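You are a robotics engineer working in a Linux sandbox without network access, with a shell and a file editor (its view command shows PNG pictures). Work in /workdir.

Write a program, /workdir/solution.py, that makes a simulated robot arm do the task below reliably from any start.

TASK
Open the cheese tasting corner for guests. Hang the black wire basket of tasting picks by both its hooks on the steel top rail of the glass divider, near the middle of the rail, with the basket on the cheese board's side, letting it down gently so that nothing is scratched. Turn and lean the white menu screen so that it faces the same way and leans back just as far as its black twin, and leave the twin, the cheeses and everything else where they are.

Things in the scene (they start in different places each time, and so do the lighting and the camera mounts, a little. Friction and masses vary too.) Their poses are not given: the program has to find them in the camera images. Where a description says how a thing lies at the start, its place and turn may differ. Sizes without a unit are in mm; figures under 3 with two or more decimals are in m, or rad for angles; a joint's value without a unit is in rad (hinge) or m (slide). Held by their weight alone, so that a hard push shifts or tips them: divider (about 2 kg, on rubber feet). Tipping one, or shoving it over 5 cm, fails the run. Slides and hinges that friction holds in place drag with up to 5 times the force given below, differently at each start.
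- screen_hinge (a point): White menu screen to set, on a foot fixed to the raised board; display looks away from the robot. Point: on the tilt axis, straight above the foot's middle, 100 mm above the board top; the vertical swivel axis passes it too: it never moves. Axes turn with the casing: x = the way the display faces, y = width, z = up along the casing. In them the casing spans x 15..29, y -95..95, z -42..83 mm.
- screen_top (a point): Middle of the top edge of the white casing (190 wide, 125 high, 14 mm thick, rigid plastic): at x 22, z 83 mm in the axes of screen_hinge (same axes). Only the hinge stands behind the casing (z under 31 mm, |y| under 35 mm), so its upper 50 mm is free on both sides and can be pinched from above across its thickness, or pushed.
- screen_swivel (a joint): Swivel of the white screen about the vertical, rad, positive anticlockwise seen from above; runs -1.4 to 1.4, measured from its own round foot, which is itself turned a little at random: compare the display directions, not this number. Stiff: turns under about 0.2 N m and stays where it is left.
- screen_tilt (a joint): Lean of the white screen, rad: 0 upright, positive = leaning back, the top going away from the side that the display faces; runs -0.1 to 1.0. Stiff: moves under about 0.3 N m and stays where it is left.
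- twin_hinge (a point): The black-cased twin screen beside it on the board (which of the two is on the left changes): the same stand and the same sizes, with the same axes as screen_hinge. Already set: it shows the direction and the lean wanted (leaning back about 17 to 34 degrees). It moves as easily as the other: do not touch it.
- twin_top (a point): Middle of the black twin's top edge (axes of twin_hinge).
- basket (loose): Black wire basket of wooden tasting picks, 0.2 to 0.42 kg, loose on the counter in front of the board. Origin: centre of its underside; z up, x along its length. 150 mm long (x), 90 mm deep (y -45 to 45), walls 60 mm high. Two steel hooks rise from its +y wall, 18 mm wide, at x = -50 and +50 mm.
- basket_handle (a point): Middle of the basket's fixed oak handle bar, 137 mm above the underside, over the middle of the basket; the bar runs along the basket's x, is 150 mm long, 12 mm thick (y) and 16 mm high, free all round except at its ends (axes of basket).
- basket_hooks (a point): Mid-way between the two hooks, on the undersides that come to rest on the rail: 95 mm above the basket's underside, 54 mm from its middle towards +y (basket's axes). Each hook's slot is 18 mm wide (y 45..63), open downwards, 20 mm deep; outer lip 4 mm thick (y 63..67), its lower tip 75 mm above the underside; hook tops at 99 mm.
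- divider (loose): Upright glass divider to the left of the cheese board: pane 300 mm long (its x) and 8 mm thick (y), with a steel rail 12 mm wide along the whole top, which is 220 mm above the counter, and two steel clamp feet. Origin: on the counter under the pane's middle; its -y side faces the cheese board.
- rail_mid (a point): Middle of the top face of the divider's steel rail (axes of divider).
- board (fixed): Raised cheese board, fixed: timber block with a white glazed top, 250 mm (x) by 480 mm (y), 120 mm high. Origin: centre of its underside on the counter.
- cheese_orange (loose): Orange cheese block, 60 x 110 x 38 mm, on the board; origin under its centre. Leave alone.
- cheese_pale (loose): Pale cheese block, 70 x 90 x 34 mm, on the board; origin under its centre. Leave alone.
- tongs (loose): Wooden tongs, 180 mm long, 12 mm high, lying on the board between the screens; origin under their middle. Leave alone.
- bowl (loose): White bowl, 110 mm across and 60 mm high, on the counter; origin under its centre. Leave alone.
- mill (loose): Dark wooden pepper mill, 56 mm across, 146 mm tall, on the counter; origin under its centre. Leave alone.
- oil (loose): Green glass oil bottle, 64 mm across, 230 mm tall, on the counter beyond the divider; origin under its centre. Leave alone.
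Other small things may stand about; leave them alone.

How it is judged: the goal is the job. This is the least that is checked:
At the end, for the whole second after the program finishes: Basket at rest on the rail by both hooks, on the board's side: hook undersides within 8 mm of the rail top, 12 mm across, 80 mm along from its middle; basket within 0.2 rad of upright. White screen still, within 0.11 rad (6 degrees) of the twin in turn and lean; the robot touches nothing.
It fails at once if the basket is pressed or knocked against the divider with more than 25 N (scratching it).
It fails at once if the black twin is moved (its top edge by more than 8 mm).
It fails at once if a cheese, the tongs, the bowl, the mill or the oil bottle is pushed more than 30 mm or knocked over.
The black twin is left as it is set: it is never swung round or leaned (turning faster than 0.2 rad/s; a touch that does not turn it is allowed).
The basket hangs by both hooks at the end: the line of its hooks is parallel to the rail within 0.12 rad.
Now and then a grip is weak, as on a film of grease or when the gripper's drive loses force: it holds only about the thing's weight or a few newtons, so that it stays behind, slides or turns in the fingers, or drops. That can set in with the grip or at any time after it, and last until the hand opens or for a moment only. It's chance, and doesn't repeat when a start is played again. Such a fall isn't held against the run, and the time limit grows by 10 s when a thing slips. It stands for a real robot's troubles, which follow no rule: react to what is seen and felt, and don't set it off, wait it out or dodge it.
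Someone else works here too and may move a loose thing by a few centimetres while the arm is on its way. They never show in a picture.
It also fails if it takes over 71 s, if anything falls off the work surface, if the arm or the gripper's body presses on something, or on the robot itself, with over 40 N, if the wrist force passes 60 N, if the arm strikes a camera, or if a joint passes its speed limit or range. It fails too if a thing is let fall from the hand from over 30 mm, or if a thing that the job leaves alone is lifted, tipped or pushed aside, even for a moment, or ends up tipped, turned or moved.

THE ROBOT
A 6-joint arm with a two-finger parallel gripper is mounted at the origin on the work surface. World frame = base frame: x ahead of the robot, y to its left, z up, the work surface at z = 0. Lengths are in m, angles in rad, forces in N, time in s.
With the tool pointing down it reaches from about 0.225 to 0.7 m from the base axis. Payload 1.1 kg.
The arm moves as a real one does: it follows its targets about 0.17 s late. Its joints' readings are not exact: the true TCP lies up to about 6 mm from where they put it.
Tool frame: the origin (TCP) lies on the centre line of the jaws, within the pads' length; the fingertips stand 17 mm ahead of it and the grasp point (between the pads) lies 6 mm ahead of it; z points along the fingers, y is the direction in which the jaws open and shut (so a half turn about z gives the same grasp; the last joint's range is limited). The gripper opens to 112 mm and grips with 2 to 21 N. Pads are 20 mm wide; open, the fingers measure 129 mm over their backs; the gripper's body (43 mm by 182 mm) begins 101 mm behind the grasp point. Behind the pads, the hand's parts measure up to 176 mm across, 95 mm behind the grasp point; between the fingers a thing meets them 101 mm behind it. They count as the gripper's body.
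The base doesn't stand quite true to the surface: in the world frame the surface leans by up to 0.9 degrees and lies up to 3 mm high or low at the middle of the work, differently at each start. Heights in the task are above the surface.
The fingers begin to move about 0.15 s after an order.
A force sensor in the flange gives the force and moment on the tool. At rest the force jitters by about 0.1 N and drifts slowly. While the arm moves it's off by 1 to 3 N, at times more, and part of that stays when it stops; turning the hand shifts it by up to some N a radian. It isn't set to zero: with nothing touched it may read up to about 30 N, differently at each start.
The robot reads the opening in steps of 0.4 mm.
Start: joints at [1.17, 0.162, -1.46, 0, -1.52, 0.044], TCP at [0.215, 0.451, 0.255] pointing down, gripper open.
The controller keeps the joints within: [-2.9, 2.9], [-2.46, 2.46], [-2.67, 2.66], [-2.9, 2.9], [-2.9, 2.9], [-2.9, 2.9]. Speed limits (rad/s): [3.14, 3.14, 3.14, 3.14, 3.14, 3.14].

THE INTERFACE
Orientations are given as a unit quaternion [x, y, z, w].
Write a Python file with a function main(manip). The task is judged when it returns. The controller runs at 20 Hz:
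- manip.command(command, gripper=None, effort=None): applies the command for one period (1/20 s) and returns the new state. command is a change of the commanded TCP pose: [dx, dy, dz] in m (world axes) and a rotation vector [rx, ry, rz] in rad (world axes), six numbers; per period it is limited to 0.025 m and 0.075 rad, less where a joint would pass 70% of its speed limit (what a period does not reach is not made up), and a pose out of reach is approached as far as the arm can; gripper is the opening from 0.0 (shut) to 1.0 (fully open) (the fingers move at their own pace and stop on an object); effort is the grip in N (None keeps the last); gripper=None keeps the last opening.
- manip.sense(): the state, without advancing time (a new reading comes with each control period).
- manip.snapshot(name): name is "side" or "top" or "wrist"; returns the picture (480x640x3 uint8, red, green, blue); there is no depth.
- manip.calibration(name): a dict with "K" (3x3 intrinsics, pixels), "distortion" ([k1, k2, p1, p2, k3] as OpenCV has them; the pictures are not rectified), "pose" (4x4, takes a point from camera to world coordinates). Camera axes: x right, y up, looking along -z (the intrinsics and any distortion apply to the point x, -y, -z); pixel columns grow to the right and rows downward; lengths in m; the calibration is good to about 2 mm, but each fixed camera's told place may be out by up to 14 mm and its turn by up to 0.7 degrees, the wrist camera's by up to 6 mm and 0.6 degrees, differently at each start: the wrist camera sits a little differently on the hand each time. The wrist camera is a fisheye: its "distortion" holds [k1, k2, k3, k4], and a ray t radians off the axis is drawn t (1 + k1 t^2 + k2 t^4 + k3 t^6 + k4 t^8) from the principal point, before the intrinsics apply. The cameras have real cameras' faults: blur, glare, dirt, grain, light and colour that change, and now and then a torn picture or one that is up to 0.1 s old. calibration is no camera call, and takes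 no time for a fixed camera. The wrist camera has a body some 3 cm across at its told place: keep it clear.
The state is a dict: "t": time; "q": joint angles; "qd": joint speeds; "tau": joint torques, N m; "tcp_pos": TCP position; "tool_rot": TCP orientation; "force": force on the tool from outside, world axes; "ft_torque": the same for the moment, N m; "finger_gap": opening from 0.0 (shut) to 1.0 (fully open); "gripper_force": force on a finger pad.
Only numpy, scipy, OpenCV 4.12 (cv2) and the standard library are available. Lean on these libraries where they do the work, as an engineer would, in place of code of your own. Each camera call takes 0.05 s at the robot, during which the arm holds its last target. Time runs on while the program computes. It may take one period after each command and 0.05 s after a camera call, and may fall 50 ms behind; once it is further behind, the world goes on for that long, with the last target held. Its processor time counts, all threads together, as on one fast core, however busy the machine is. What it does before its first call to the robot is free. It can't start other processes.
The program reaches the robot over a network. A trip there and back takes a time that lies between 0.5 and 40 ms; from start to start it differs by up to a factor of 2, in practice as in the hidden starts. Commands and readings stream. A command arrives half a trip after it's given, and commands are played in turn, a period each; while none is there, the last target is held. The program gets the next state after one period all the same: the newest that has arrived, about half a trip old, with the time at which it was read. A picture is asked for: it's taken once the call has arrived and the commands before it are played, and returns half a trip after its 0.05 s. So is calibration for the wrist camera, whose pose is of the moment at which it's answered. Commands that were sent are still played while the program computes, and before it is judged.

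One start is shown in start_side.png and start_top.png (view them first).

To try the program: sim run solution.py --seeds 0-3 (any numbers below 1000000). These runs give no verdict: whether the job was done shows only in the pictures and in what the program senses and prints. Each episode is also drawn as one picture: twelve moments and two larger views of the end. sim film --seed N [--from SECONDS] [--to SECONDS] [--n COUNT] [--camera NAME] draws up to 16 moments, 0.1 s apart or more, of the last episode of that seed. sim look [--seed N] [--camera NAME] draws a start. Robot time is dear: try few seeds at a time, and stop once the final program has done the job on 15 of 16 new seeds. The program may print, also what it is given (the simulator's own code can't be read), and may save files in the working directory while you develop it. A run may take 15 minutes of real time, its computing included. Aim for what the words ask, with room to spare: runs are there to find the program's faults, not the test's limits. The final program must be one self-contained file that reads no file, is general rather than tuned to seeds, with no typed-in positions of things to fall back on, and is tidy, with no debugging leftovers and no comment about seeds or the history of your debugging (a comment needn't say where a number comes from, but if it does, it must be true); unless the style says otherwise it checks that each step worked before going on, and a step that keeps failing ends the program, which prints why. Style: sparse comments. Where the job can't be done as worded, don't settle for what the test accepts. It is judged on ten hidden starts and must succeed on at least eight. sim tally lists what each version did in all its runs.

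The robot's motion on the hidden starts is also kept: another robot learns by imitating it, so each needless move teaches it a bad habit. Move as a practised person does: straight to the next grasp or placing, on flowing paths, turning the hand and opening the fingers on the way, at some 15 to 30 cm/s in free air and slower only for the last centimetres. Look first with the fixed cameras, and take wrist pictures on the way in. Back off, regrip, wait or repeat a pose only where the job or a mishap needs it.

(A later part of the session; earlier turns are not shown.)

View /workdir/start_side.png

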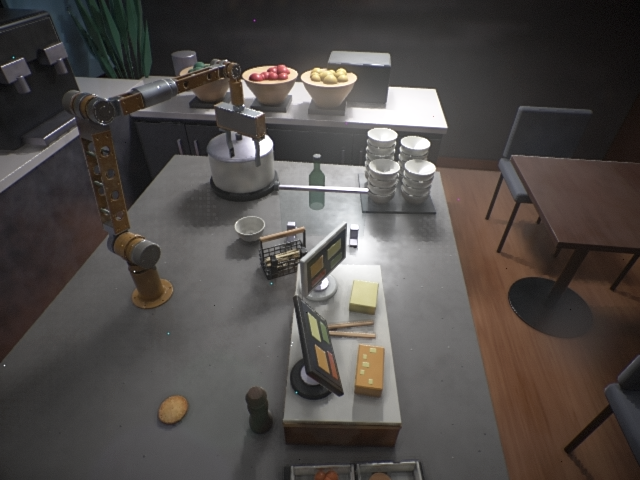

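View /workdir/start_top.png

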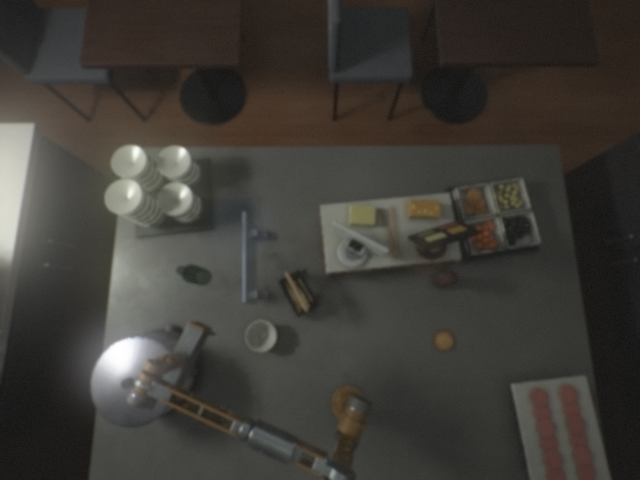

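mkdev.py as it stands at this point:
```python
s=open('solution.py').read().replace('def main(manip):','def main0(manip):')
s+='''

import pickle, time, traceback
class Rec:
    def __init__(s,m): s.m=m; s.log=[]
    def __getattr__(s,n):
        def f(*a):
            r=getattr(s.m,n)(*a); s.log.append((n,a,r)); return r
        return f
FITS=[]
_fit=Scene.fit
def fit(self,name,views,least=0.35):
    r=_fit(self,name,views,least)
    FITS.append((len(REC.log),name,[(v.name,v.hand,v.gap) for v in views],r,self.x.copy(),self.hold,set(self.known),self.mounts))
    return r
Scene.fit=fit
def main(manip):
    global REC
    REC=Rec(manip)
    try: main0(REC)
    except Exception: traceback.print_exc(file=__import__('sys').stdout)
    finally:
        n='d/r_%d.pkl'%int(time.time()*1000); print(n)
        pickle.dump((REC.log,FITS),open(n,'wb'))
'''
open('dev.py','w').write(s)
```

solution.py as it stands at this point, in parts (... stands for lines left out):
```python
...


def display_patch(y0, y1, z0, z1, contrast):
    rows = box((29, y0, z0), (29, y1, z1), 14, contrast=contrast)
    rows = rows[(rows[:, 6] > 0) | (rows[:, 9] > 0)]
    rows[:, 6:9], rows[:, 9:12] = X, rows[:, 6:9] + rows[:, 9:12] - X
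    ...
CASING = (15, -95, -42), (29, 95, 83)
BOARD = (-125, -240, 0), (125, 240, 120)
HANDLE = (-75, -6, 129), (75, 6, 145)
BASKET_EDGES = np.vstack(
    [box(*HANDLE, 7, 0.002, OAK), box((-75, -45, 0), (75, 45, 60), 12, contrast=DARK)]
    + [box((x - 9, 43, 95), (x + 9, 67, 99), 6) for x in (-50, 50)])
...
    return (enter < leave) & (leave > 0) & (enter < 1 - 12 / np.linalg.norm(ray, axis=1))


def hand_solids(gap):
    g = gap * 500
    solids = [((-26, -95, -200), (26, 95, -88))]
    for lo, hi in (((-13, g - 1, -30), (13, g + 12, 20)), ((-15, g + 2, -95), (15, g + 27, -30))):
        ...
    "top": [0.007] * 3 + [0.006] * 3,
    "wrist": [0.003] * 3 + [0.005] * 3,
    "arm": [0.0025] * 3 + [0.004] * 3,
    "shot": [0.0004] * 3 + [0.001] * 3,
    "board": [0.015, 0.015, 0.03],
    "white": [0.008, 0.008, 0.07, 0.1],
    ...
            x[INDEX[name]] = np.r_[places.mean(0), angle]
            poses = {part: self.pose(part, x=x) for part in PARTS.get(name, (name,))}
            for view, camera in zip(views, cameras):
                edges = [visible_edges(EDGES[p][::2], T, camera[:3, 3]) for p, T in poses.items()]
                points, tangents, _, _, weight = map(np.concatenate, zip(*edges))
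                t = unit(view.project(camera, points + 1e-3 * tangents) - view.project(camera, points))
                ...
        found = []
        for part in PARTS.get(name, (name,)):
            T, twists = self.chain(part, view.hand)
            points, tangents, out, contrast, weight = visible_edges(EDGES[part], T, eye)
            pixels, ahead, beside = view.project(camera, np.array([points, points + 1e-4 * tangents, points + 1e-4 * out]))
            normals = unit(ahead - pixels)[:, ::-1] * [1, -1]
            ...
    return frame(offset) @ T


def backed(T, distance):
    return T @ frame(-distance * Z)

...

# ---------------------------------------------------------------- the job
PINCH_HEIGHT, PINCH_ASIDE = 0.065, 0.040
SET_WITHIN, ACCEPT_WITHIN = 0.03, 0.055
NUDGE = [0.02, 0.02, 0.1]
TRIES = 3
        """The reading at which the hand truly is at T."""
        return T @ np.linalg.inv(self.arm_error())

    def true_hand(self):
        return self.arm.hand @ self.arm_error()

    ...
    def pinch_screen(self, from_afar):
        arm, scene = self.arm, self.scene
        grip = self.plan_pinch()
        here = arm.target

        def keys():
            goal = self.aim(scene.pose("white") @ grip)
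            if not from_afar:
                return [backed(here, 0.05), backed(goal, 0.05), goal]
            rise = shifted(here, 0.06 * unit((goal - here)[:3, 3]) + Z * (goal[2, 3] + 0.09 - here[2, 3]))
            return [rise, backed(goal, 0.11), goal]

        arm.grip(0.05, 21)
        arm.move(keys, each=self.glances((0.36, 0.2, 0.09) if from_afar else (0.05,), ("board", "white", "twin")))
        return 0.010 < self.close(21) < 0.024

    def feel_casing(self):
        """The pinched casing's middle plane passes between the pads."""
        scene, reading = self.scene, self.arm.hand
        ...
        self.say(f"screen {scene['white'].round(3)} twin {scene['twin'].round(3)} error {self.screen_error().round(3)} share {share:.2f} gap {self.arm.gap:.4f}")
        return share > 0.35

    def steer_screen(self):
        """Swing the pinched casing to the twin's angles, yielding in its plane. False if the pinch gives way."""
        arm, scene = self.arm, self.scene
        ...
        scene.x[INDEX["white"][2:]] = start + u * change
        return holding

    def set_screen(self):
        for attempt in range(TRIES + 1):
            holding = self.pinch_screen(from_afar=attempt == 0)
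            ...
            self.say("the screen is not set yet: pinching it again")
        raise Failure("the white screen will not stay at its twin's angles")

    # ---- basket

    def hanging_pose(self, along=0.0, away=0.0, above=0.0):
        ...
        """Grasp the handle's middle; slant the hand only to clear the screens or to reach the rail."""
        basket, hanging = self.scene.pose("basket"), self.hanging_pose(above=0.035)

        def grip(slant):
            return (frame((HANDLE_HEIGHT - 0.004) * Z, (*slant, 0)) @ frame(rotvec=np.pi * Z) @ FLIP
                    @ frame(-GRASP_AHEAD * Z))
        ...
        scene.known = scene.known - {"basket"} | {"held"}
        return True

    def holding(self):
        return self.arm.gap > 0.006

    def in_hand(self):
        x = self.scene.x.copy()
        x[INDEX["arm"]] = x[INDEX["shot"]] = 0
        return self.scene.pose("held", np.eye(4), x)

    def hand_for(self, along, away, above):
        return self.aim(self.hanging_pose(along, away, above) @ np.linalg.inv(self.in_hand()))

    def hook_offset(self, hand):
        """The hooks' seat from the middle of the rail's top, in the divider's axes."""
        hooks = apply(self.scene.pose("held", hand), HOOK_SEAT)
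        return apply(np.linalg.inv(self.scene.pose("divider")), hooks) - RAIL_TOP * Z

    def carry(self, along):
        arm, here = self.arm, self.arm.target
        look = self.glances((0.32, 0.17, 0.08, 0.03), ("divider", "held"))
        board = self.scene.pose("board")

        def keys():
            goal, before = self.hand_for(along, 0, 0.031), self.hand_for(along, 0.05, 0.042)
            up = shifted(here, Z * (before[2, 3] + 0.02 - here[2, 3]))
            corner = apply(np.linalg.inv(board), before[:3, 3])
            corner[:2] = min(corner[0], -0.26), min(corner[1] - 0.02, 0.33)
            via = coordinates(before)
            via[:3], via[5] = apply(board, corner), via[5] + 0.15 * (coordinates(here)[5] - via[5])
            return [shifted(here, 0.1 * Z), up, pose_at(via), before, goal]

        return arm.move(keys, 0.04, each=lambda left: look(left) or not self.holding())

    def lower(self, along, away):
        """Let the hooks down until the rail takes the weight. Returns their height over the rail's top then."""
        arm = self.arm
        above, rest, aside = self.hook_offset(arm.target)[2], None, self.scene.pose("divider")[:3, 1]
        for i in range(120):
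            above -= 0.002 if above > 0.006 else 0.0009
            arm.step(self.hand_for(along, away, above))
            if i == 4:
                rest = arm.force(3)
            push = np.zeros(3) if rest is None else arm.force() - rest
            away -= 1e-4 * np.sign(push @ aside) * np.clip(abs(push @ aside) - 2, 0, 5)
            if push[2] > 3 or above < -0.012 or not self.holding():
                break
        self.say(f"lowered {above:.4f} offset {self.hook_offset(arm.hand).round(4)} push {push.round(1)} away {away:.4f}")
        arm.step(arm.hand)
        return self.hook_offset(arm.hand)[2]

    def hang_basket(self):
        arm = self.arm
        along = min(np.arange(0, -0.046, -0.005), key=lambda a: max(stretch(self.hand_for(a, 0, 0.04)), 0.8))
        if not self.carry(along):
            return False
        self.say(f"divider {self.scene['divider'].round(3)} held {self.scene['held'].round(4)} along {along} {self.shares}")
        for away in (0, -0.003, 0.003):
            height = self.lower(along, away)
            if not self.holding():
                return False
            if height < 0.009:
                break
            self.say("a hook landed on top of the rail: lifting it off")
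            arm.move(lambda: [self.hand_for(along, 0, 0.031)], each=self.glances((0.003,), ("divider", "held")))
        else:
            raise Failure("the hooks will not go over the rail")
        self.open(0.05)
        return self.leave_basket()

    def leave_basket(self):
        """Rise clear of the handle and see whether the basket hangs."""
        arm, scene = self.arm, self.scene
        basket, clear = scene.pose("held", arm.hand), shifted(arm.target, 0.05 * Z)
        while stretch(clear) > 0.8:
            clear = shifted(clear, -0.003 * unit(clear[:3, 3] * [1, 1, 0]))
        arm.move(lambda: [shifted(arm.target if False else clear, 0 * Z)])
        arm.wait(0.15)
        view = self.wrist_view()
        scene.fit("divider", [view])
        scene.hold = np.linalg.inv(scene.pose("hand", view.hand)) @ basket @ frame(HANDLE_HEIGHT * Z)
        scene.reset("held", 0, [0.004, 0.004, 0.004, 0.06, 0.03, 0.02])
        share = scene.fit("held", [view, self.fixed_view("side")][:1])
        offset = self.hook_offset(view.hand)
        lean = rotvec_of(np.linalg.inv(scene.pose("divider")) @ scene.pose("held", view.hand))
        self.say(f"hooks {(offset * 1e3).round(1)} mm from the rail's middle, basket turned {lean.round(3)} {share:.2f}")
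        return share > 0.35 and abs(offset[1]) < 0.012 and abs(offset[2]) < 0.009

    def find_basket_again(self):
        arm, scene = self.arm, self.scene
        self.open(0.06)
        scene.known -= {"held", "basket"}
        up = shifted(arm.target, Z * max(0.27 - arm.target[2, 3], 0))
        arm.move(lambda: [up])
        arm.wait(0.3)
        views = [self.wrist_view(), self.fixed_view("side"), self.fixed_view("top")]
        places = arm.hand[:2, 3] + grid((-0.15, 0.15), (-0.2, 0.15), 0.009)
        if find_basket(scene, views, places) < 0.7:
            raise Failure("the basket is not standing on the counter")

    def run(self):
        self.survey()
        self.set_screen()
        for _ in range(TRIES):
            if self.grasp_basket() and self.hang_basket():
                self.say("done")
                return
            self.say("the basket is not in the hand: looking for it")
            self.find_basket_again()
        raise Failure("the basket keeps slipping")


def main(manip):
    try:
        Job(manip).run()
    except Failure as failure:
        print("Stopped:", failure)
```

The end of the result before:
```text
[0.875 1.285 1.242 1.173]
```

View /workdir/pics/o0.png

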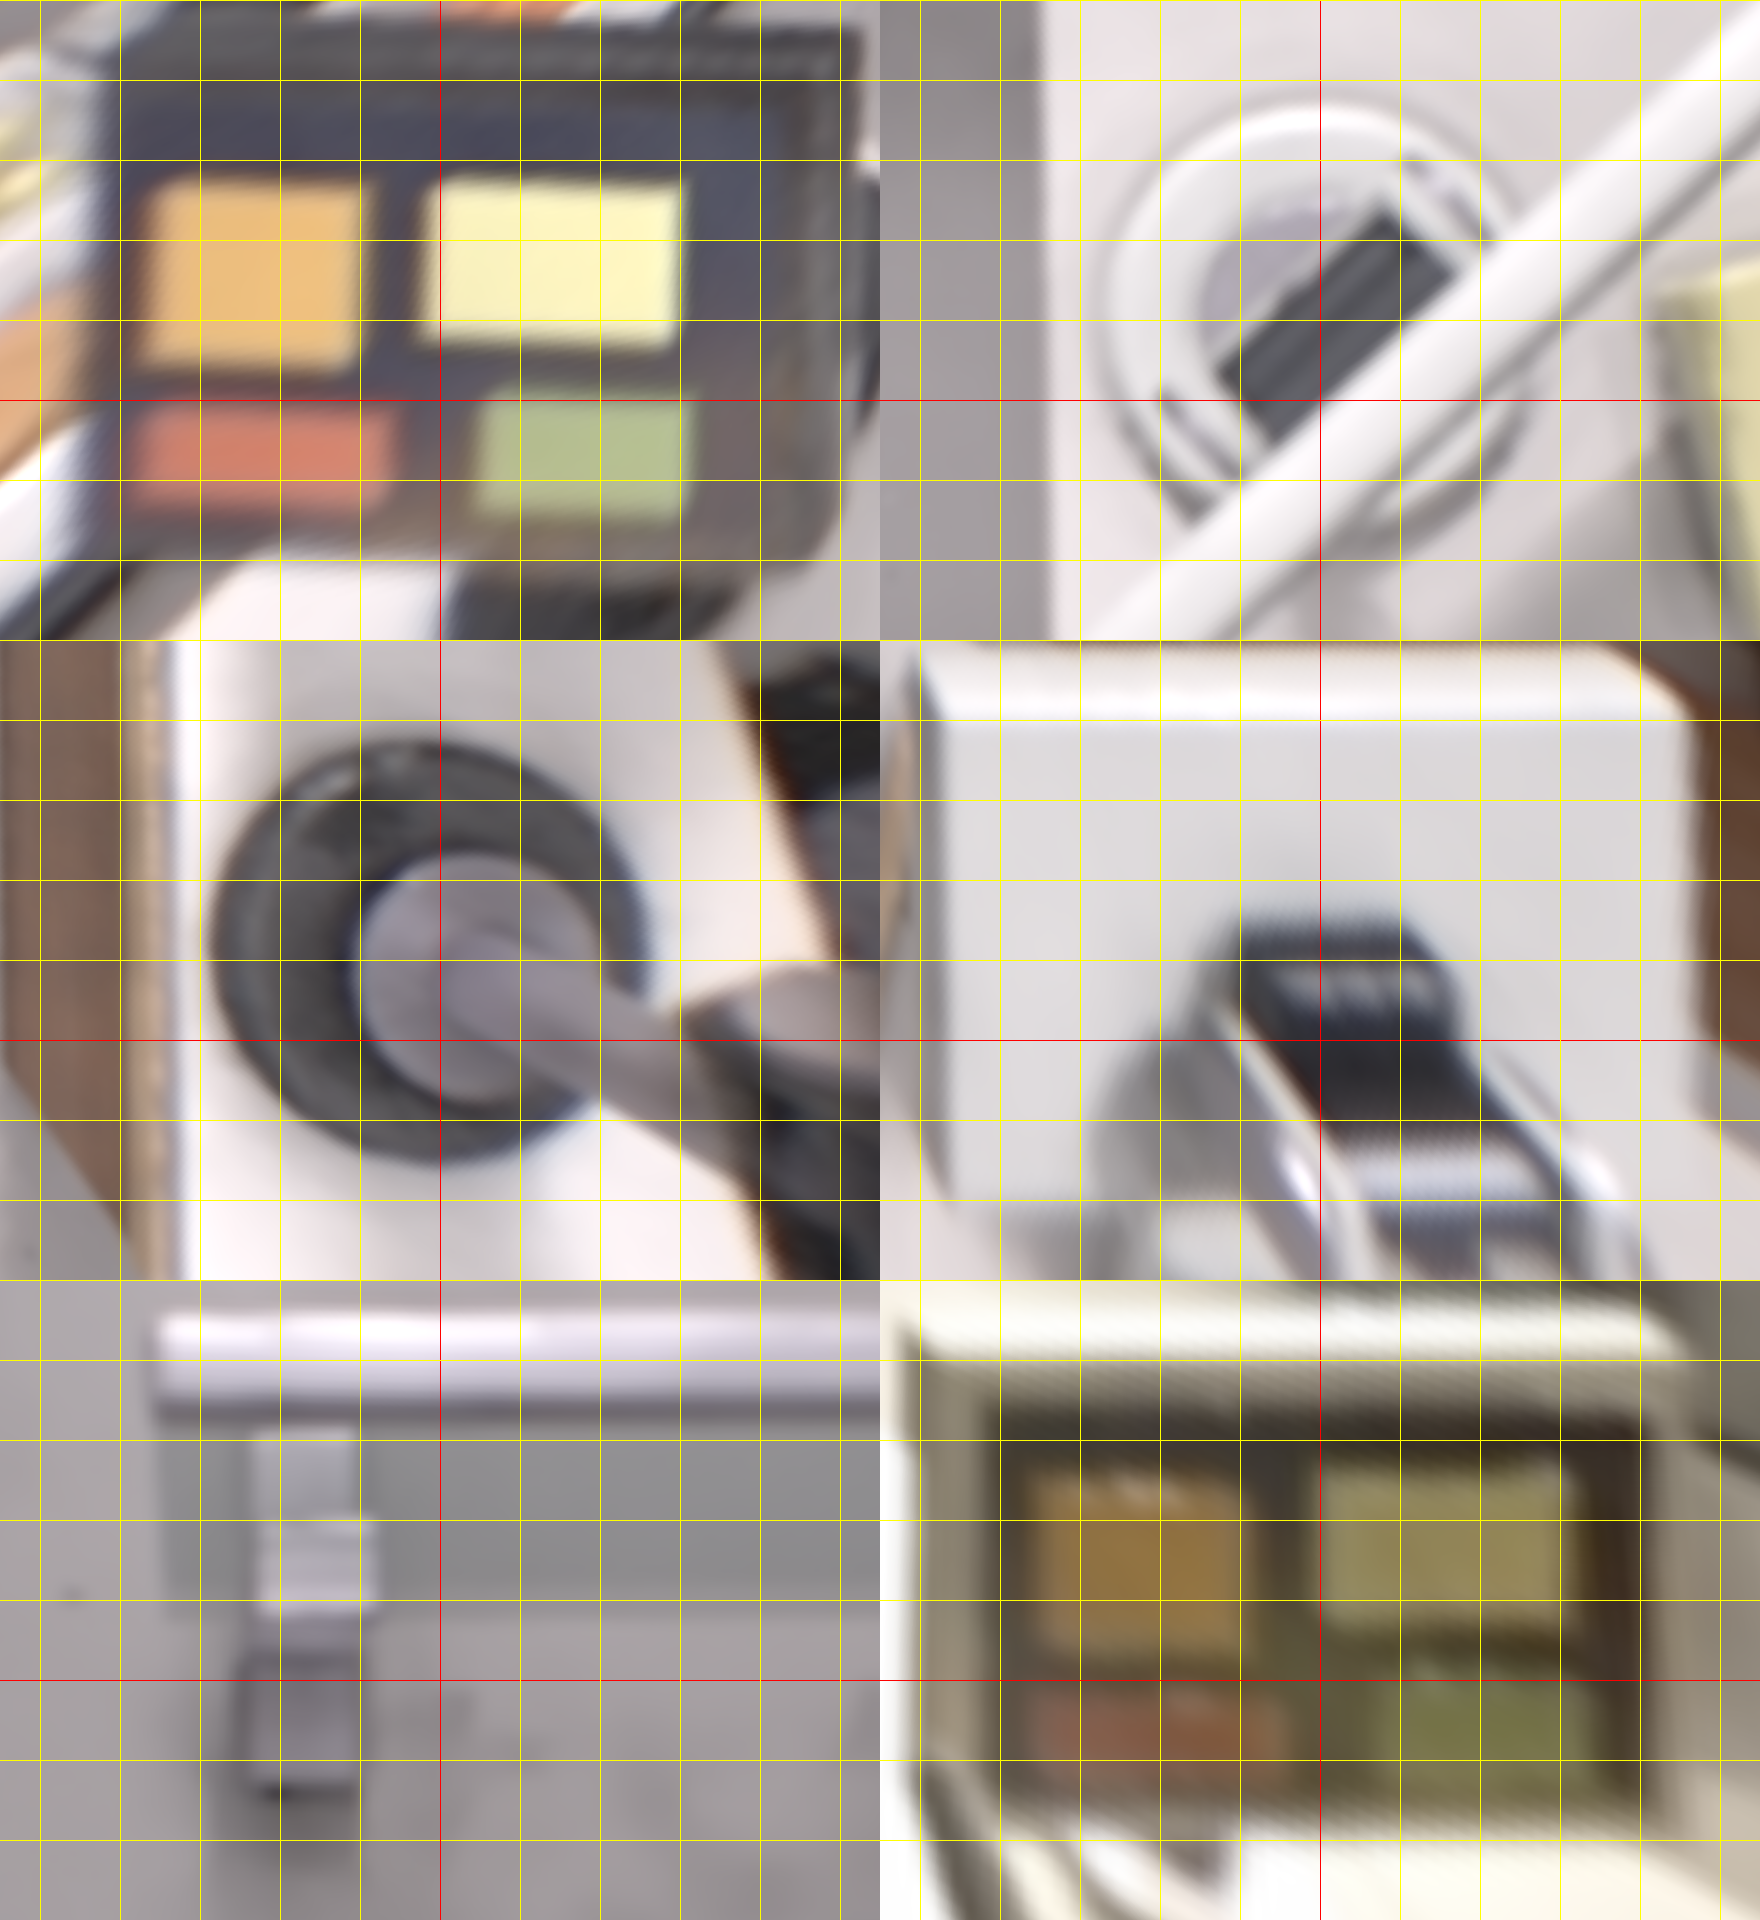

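```bash
cd /workdir; python3 - <<'E'
s=open('solution.py').read()
def rep(a,b):
    global s
    assert a in s,a
    s=s.replace(a,b)
def between(a,b,new):
    global s
    i=s.index(a); j=s.index(b,i); s=s[:i]+new+s[j:]
rep("(29, y1, z1), 14,","(29, y1, z1), 8,")
between("BASKET_EDGES = ","SOLIDS =",'''TILES = [display_patch(*tile, BRIGHT) for tile in ((-71, -18, 7, 52), (-1, 63, 13, 53), (-72, -10, -26, -3), (13, 66, -28, 3))]
BASKET_EDGES = np.vstack(
    [box(*HANDLE, 4, 0.002, OAK), box((-75, -45, 0), (75, 45, 60), 6, contrast=DARK)]
    + [box((x - 9, 43, 95), (x + 9, 67, 99), 3) for x in (-50, 50)])
EDGES = {
    "board": box(*BOARD, 10, 0.001, inner=0.7),
    "white": np.vstack([box(*CASING, 5, 0.003, inner=0.4), display_patch(-84, 84, -32, 70, DARK)] + TILES),
    "twin": np.vstack([box(*CASING, 5, 0.003, DARK)] + TILES),
    "white_foot": np.vstack([disc(53, 0, 10, 48, 0.002), disc(31, 10, 20, 32, 0.001, DARK)]),
    "twin_foot": disc(53, 0, 10, 48, 0.002, DARK),
    "basket": BASKET_EDGES,
    "held": BASKET_EDGES,
    "divider": np.vstack([box((-150, -6, 208), (150, 6, 220), 4, 0.002)]
                         + [box((x - 13, -50, 0), (x + 13, 50, 10), 8, 0.001) for x in (-112, 112)]),
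}
''')
rep("EDGES[p][::2]","EDGES[p][::5]")
rep("visible_edges(EDGES[part], T, eye)","visible_edges(EDGES[part][::stride], T, eye)")
rep("            points, tangents, out, contrast","            stride = 1 if np.linalg.norm(T[:3, 3] - eye) < 0.33 else 2\n            points, tangents, out, contrast")
rep('"shot": [0.0004] * 3 + [0.001] * 3','"shot": [0.0007] * 3 + [0.002] * 3')
rep("def hand_solids(gap):\n    g = gap * 500","def hand_solids(gap):\n    g = gap * 1e3 / 2")
rep('''def backed(''','''def last_joint(T):
    return np.arctan2(T[1, 3], T[0, 3]) - coordinates(T)[5]


def backed(''')
between("    def true_hand","    def close","")
between("    def feel_casing","    def steer_screen",'''    def feel_casing(self, reading):
        """The pinched casing's middle plane passes between the pads."""
        scene = self.scene
        (casing, casing_twists), (hand, hand_twists) = scene.chain("white"), scene.chain("hand", reading)
        point, normal = apply(hand, GRASP_AHEAD * Z), casing[:3, 0]
        row = np.r_[normal, np.cross(point, normal)] @ (hand_twists - casing_twists)
        scene.constrain(row, (point - casing[:3, 3]) @ normal - CASING_MID, 0.0008 + abs(self.arm.gap - 0.014) / 2)

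    def measure_screen(self, pinched):
        scene = self.scene
        views = [self.wrist_view(), self.fixed_view("side")]
        scene.fit("board", views[:1])
        spread = 0.02 + 15 * abs(self.arm.gap - 0.014) if pinched else 0.1
        scene.loosen("white", [0, 0, spread, spread])
        if pinched:
            self.feel_casing(views[0].hand)
        share = scene.fit("white", views)
        if share < 0.35 or not pinched:
            angles = np.array(list(itertools.product(np.arange(-1.5, 1.5, 0.1), np.arange(-0.1, 1, 0.1))))
            scene.x[INDEX["white"]] = scene.search("white", views, scene["white"][None, :2], angles)[0][1]
            scene.loosen("white", [0, 0, 0.07, 0.07])
            share = scene.fit("white", views)
        self.say(f"screen {scene['white'].round(3)} twin {scene['twin'].round(3)} error {self.screen_error().round(3)} share {share:.2f} gap {self.arm.gap:.4f}")

''')
between("    def set_screen","    # ---- basket",'''    def turn_screen(self, from_afar):
        holding = self.pinch_screen(from_afar)
        if holding:
            self.measure_screen(True)
        for _ in range(2):
            if not holding or np.abs(self.screen_error()).max() < SET_WITHIN:
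                break
            holding = self.steer_screen()
            if holding:
                self.measure_screen(True)
        self.open(0.05)
        if not holding:
            self.say("the pinch on the screen gave way")
            clear = backed(self.arm.target, 0.05)
            self.arm.move(lambda: [clear])
            self.arm.wait(0.15)
            self.measure_screen(False)

    def screen_is_set(self):
        return np.abs(self.screen_error()).max() < ACCEPT_WITHIN

    def check_screen(self):
        """Compare the two screens once more, now that the hand is out of the way."""
        scene = self.scene
        views = [self.wrist_view(), self.fixed_view("side")]
        scene.fit("board", views[:1])
        scene.loosen("white", [0, 0, 0.04, 0.04])
        share = scene.fit("white", views)
        scene.fit("twin", views[:1])
        self.say(f"check {scene['white'].round(3)} twin {scene['twin'].round(3)} error {self.screen_error().round(3)} share {share:.2f}")
        return self.screen_is_set()

''')
between("        def grip(slant)","    def holding",'''        def grip(flip, slant=(0, 0)):
            return (frame((HANDLE_HEIGHT - 0.004) * Z, (*slant, 0)) @ frame(rotvec=flip * Z) @ FLIP
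                    @ frame(-GRASP_AHEAD * Z))

        def turning(flip):
            joints = np.array([last_joint(T) for T in (self.arm.target, basket @ grip(flip), hanging @ grip(flip))])
            return np.abs(np.diff(joints)).sum() + 100 * np.maximum(np.abs(joints[1:]) - 2.78, 0).sum()

        def awkwardness(slant):
            G = grip(flip, slant)
            return (40 * max(0.025 - self.clearance(basket @ G), 0) + 5 * max(stretch(hanging @ G) - 0.79, 0)
                    + abs(slant[0]) + 0.3 * abs(slant[1]))

        flip = min((0, np.pi), key=turning)
        slants = itertools.product((-0.14, -0.07, 0, 0.07, 0.14), (-0.16, -0.08, 0, 0.08, 0.16))
        return grip(flip, min(slants, key=awkwardness))

    def reach_basket(self, from_screen):
        """Go to the handle. Coming from the screen, check that on the way and stop if it is not set."""
        arm, scene = self.arm, self.scene
        self.handle_grip, here = self.plan_grasp(), arm.target
        away = backed(here, 0.085 if from_screen else 0.01)
        look = self.glances((0.24, 0.15, 0.085, 0.04), ("board", "basket"))
        unchecked = from_screen

        def keys():
            goal = self.aim(scene.pose("basket") @ self.handle_grip)
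            over = shifted(goal, Z * max(away[2, 3] - goal[2, 3] - 0.02, 0.1))
            return [away, over, shifted(goal, 0.08 * Z), goal]

        def each(left):
            nonlocal unchecked
            if not unchecked:
                return look(left)
            if np.linalg.norm((arm.hand - here)[:3, 3]) > 0.075:
                unchecked = False
                return not self.check_screen()

        arm.grip(0.06, 21)
        return arm.move(keys, each=each)

    def grasp_basket(self):
        scene = self.scene
        self.say(f"basket {scene['basket'].round(3)} {self.shares['basket']:.2f} clear {self.clearance(self.arm.target):.3f} {coordinates(self.arm.target).round(2)}")
        if not 0.008 < self.close(21) < 0.018:
            return False
        scene.hold = np.linalg.inv(self.handle_grip) @ frame(HANDLE_HEIGHT * Z)
        scene.reset("held", 0)
        scene.known = scene.known - {"basket"} | {"held"}
        return True

''')
between("    def in_hand","    def hand_for",'''    def in_hand(self):
        return np.linalg.inv(self.scene.pose("hand", np.eye(4))) @ self.scene.pose("held", np.eye(4))

''')
rep('hooks = apply(self.scene.pose("held", hand), HOOK_SEAT)','hooks = apply(hand @ self.arm_error() @ self.in_hand(), HOOK_SEAT)')
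between("    def carry","def main",'''    def carry(self, along):
        """Lift, keep clear of the board's front while turning, and bring the hooks over the rail."""
        arm, here = self.arm, self.arm.target
        look = self.glances((0.32, 0.17, 0.08, 0.025), ("divider", "held"))
        board = self.scene.pose("board")

        def in_lane(T):
            return shifted(T, -board[:3, 0] * max((T - board)[:3, 3] @ board[:3, 0] + 0.3, 0))

        def keys():
            goal, before = self.hand_for(along, 0, HOOKS_OVER), self.hand_for(along, 0.035, HOOKS_OVER + 0.01)
            up = in_lane(shifted(here, Z * (before[2, 3] + 0.02 - here[2, 3])))
            corner = in_lane(self.hand_for(along, 0.04, HOOKS_OVER + 0.02))
            return [shifted(here, 0.11 * Z), up, corner, before, goal]

        return arm.move(keys, 0.04, each=lambda left: look(left) or not self.holding())

    def lower(self, along, away):
        """Let the hooks down until something takes the weight. Returns their height over the rail then."""
        arm = self.arm
        above, aside = HOOKS_OVER, self.scene.pose("divider")[:3, 1]
        rest, felt = arm.force(5), 0
        while above > -0.016 and felt < 3 and self.holding():
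            if not felt:
                above -= 0.0016 if above > 0.005 else 0.0008
            arm.step(self.hand_for(along, away, above))
            push = arm.force() - rest
            away -= 1e-4 * np.sign(push @ aside) * np.clip(abs(push @ aside) - 2, 0, 5)
            felt = felt + 1 if push[2] > 2.5 else 0
            if felt == 1:
                above = max(above, min(above + 0.003, self.hook_offset(arm.hand)[2] - 0.003))
        self.say(f"lowered {above:.4f} offset {self.hook_offset(arm.hand).round(4)} push {push.round(1)} away {away:.4f}")
        return self.hook_offset(arm.hand)[2] if felt else np.inf

    def hang_basket(self):
        arm = self.arm

        def strain(along):
            T = self.hand_for(along, 0, 0.04)
            return max(stretch(T), 0.8) + max(abs(last_joint(T)), 2.8)

        along = min(np.arange(0, -0.046, -0.005), key=strain)
        if not self.carry(along):
            return False
        self.say(f"divider {self.scene['divider'].round(3)} held {self.scene['held'].round(4)} along {along} {self.shares['divider']:.2f} {self.shares['held']:.2f}")
        for away in (0, -0.003, 0.003):
            height = self.lower(along, away)
            if not self.holding():
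                return False
            if height < 0.009:
                self.open(0.05)
                return self.leave_basket()
            self.say("the hooks did not seat: lifting them again")
            arm.move(lambda: [self.hand_for(along, 0, HOOKS_OVER)], each=self.glances((0.003,), ("divider", "held")))
        raise Failure("the hooks will not go over the rail")

    def leave_basket(self):
        """Rise clear of the handle and see whether the basket hangs."""
        arm, scene = self.arm, self.scene
        basket, rail = arm.hand @ self.arm_error() @ self.in_hand(), scene.pose("divider")[:3, 0]
        clear = min((shifted(arm.target, 0.05 * Z - d * rail) for d in np.arange(0, 0.05, 0.005)),
                    key=lambda T: max(stretch(T), 0.8))
        arm.move(lambda: [clear])
        arm.wait(0.15)
        view = self.wrist_view()
        scene.fit("divider", [view])
        scene.hold = np.linalg.inv(scene.pose("hand", view.hand)) @ basket @ frame(HANDLE_HEIGHT * Z)
        scene.reset("held", 0, [0.004, 0.004, 0.004, 0.06, 0.03, 0.02])
        share = scene.fit("held", [view])
        hung = np.linalg.inv(scene.pose("divider")) @ scene.pose("held", view.hand)
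        offset = apply(hung, HOOK_SEAT) - RAIL_TOP * Z
        self.say(f"hooks {(offset * 1e3).round(1)} mm from the rail's middle, basket turned {rotvec_of(hung).round(3)} {share:.2f}")
        return share > 0.35 and abs(offset[1]) < 0.012 and abs(offset[2]) < 0.009

    def find_basket_again(self):
        arm, scene = self.arm, self.scene
        self.open(0.06)
        scene.known -= {"held", "basket"}
        up = shifted(arm.target, Z * max(0.27 - arm.target[2, 3], 0))
        arm.move(lambda: [up])
        arm.wait(0.3)
        views = [self.wrist_view(), self.fixed_view("side"), self.fixed_view("top")]
        places = arm.hand[:2, 3] + grid((-0.15, 0.15), (-0.2, 0.15), 0.009)
        score = find_basket(scene, views, places)
        self.say(f"again {score} {scene['basket']}")
        if score < 0.7:
            raise Failure("the basket is not standing on the counter")

    def run(self):
        self.survey()
        for attempt in range(TRIES + 1):
            self.turn_screen(from_afar=attempt == 0)
            if self.screen_is_set() and self.reach_basket(from_screen=True):
                break
            self.say("the screen is not set yet")
        else:
            raise Failure("the white screen will not stay at its twin's angles")
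        for _ in range(TRIES):
            if self.grasp_basket() and self.hang_basket():
                self.say("done")
                return
            self.say("the basket is not in the hand: looking for it")
            self.find_basket_again()
            self.reach_basket(from_screen=False)
        raise Failure("the basket keeps slipping")


''')
rep("SET_WITHIN, ACCEPT_WITHIN = 0.03, 0.055","SET_WITHIN, ACCEPT_WITHIN = 0.04, 0.065\nHOOKS_OVER = 0.031")
rep('''            if not from_afar:
                return [backed(here, 0.05), backed(goal, 0.05), goal]''','''            if not from_afar:
                return [backed(here, lift), backed(goal, 0.06), goal]''')
rep('''        here = arm.target

        def keys():
            goal = self.aim(scene.pose("white")''','''        here = arm.target
        lift = max(0.36 - here[2, 3], 0.005)

        def keys():
            goal = self.aim(scene.pose("white")''')
rep("(0.36, 0.2, 0.09) if","(0.42, 0.29, 0.18, 0.09) if")
open('solution.py','w').write(s)
E
python3 mkdev.py; sim run dev.py --seeds 0,2,5,7
```

```text
seed 0: ran (21.1 s, 0.62 s of it while the program computed)
  peaks (forces smoothed over 0.04 s; joint_speed as a share of its limit): {'wrist_N': 9.66, 'joint_speed': 0.32}
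  printed:
      0.0 s  survey {'board': 1.19, 'screens': 0.68, 'basket': 1.08, 'divider': 0.88}
      5.2 s  screen [ 0.653  0.054 -1.096  0.079] twin [ 0.628 -0.228 -0.216  0.521] error [0.881 0.442] share 0.67 gap 0.0142
      7.6 s  screen [ 0.653  0.054 -0.219  0.504] twin [ 0.628 -0.228 -0.216  0.521] error [0.003 0.017] share 0.54 gap 0.0142
      8.7 s  check [ 0.653  0.054 -0.216  0.506] twin [ 0.628 -0.228 -0.215  0.521] error [0.001 0.015] share 0.53
     11.2 s  basket [ 0.43   0.036 -3.11 ] 0.63 clear 0.092 [0.43 0.03 0.14 0.01 0.   0.03]
     16.9 s  divider [ 0.553  0.383 -0.102] held [ 0.0023  0.0002  0.0019 -0.0127  0.004   0.0046] along 0.0 0.49 0.68
     18.6 s  lowered -0.0044 offset [ 0.0015  0.0015 -0.0009] push [-1.  -4.3  6. ] away 0.0010
     19.8 s  hooks [ 1.2  7.8 -3.1] mm from the rail's middle, basket turned [0.026 0.001 0.003] 0.59
     19.8 s  done
    d/r_1799219637593.pkl
seed 2: ran (21.79 s, 0.45 s of it while the program computed)
  peaks (forces smoothed over 0.04 s; joint_speed as a share of its limit): {'wrist_N': 7.08, 'joint_speed': 0.38}; upsets: ['basket was moved 19 mm at 11.6 s']
  printed:
      0.0 s  survey {'board': 1.25, 'screens': 0.74, 'basket': 1.11, 'divider': 0.91}
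      4.8 s  screen [ 0.675  0.098 -0.888  0.061] twin [ 0.655 -0.181  0.036  0.562] error [0.924 0.501] share 0.68 gap 0.0142
      7.3 s  screen [ 0.672  0.097 -0.103  0.507] twin [ 0.653 -0.183  0.037  0.562] error [0.14  0.055] share 0.65 gap 0.0161
      8.3 s  screen [0.672 0.097 0.011 0.549] twin [ 0.652 -0.183  0.037  0.562] error [0.026 0.014] share 0.63 gap 0.0165
      9.5 s  check [0.672 0.097 0.009 0.552] twin [ 0.652 -0.183  0.037  0.562] error [0.028 0.01 ] share 0.64
     12.2 s  basket [ 0.504  0.045 -2.92 ] 0.74 clear 0.046 [0.5  0.04 0.13 0.01 0.   0.22]
     17.9 s  divider [0.549 0.402 0.031] held [ 0.0022  0.0004  0.0027 -0.0085  0.0071  0.0018] along 0.0 0.45 0.70
     19.2 s  lowered -0.0003 offset [0.0012 0.0004 0.0026] push [-1.4 -4.3  5.1] away 0.0016
     20.4 s  hooks [-0.1 -4.9  3.2] mm from the rail's middle, basket turned [0.075 0.001 0.013] 0.76
     20.4 s  done
    d/r_1799219641693.pkl
seed 5: ran (24.56 s, 0.82 s of it while the program computed)
  peaks (forces smoothed over 0.04 s; joint_speed as a share of its limit): {'wrist_N': 5.58, 'joint_speed': 0.34}
  printed:
      0.0 s  survey {'board': 0.91, 'screens': 0.83, 'basket': 1.12, 'divider': 0.77}
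      6.2 s  screen [ 0.618 -0.279 -0.706  0.104] twin [0.622 0.004 0.184 0.291] error [0.89  0.188] share 0.65 gap 0.0142
      8.5 s  screen [ 0.616 -0.28   0.088  0.229] twin [0.62  0.003 0.184 0.292] error [0.096 0.062] share 0.55 gap 0.0161
      9.4 s  screen [ 0.616 -0.28   0.165  0.273] twin [0.619 0.003 0.184 0.292] error [0.019 0.02 ] share 0.60 gap 0.0165
     10.8 s  check [ 0.616 -0.28   0.164  0.275] twin [0.619 0.003 0.184 0.293] error [0.021 0.018] share 0.61
     14.2 s  basket [ 0.39  -0.182  2.525] 0.82 clear 0.135 [ 0.39 -0.18  0.13  0.01  0.01 -0.62]
     20.5 s  divider [ 0.487  0.295 -0.   ] held [-0.0001  0.0005  0.001  -0.0109  0.0058 -0.0002] along 0.0 0.73 0.77
     21.9 s  lowered -0.0009 offset [0.002 0.002 0.002] push [-1.7 -0.4  5.8] away 0.0000
     23.2 s  hooks [ 2.7 -2.7  3. ] mm from the rail's middle, basket turned [ 0.078 -0.005 -0.   ] 0.81
     23.2 s  done
    d/r_1799219644352.pkl
seed 7: ran (19.97 s, 0.72 s of it while the program computed)
  peaks (forces smoothed over 0.04 s; joint_speed as a share of its limit): {'wrist_N': 14.77, 'joint_speed': 0.29}
  printed:
      0.0 s  survey {'board': 1.19, 'screens': 0.76, 'basket': 1.26, 'divider': 0.84}
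      5.2 s  screen [ 0.657  0.042 -0.813  0.08 ] twin [ 0.634 -0.234  0.056  0.574] error [0.869 0.494] share 0.67 gap 0.0146
      7.7 s  screen [ 0.657  0.042 -0.043  0.572] twin [ 0.634 -0.234  0.055  0.575] error [0.098 0.004] share 0.64 gap 0.0157
      8.6 s  screen [0.657 0.042 0.061 0.569] twin [ 0.634 -0.234  0.055  0.576] error [-0.006  0.007] share 0.66 gap 0.0153
      9.7 s  check [0.657 0.042 0.053 0.578] twin [ 0.634 -0.234  0.054  0.576] error [ 0.001 -0.002] share 0.61
     11.7 s  basket [ 0.45  -0.108 -0.831] 0.81 clear 0.102 [ 0.45 -0.11  0.14  0.01 -0.    2.31]
     15.8 s  divider [ 0.551  0.32  -0.116] held [-0.0002  0.0001  0.0004 -0.0017  0.012   0.0042] along 0.0 0.71 0.70
     17.4 s  lowered -0.0039 offset [ 0.0012  0.0012 -0.0012] push [-0.8 -0.5  4.5] away 0.0000
     18.7 s  hooks [ 1.2 -4.   0.3] mm from the rail's middle, basket turned [ 0.078 -0.003  0.002] 0.89
     18.7 s  done
    d/r_1799219639782.pkl
seed 0 drawn, picture: /workdir/pics/film_14_0.png
seed 2 drawn, picture: /workdir/pics/film_14_2.png
seed 5 drawn, picture: /workdir/pics/film_14_5.png
seed 7 drawn, picture: /workdir/pics/film_14_7.png
4 run
```

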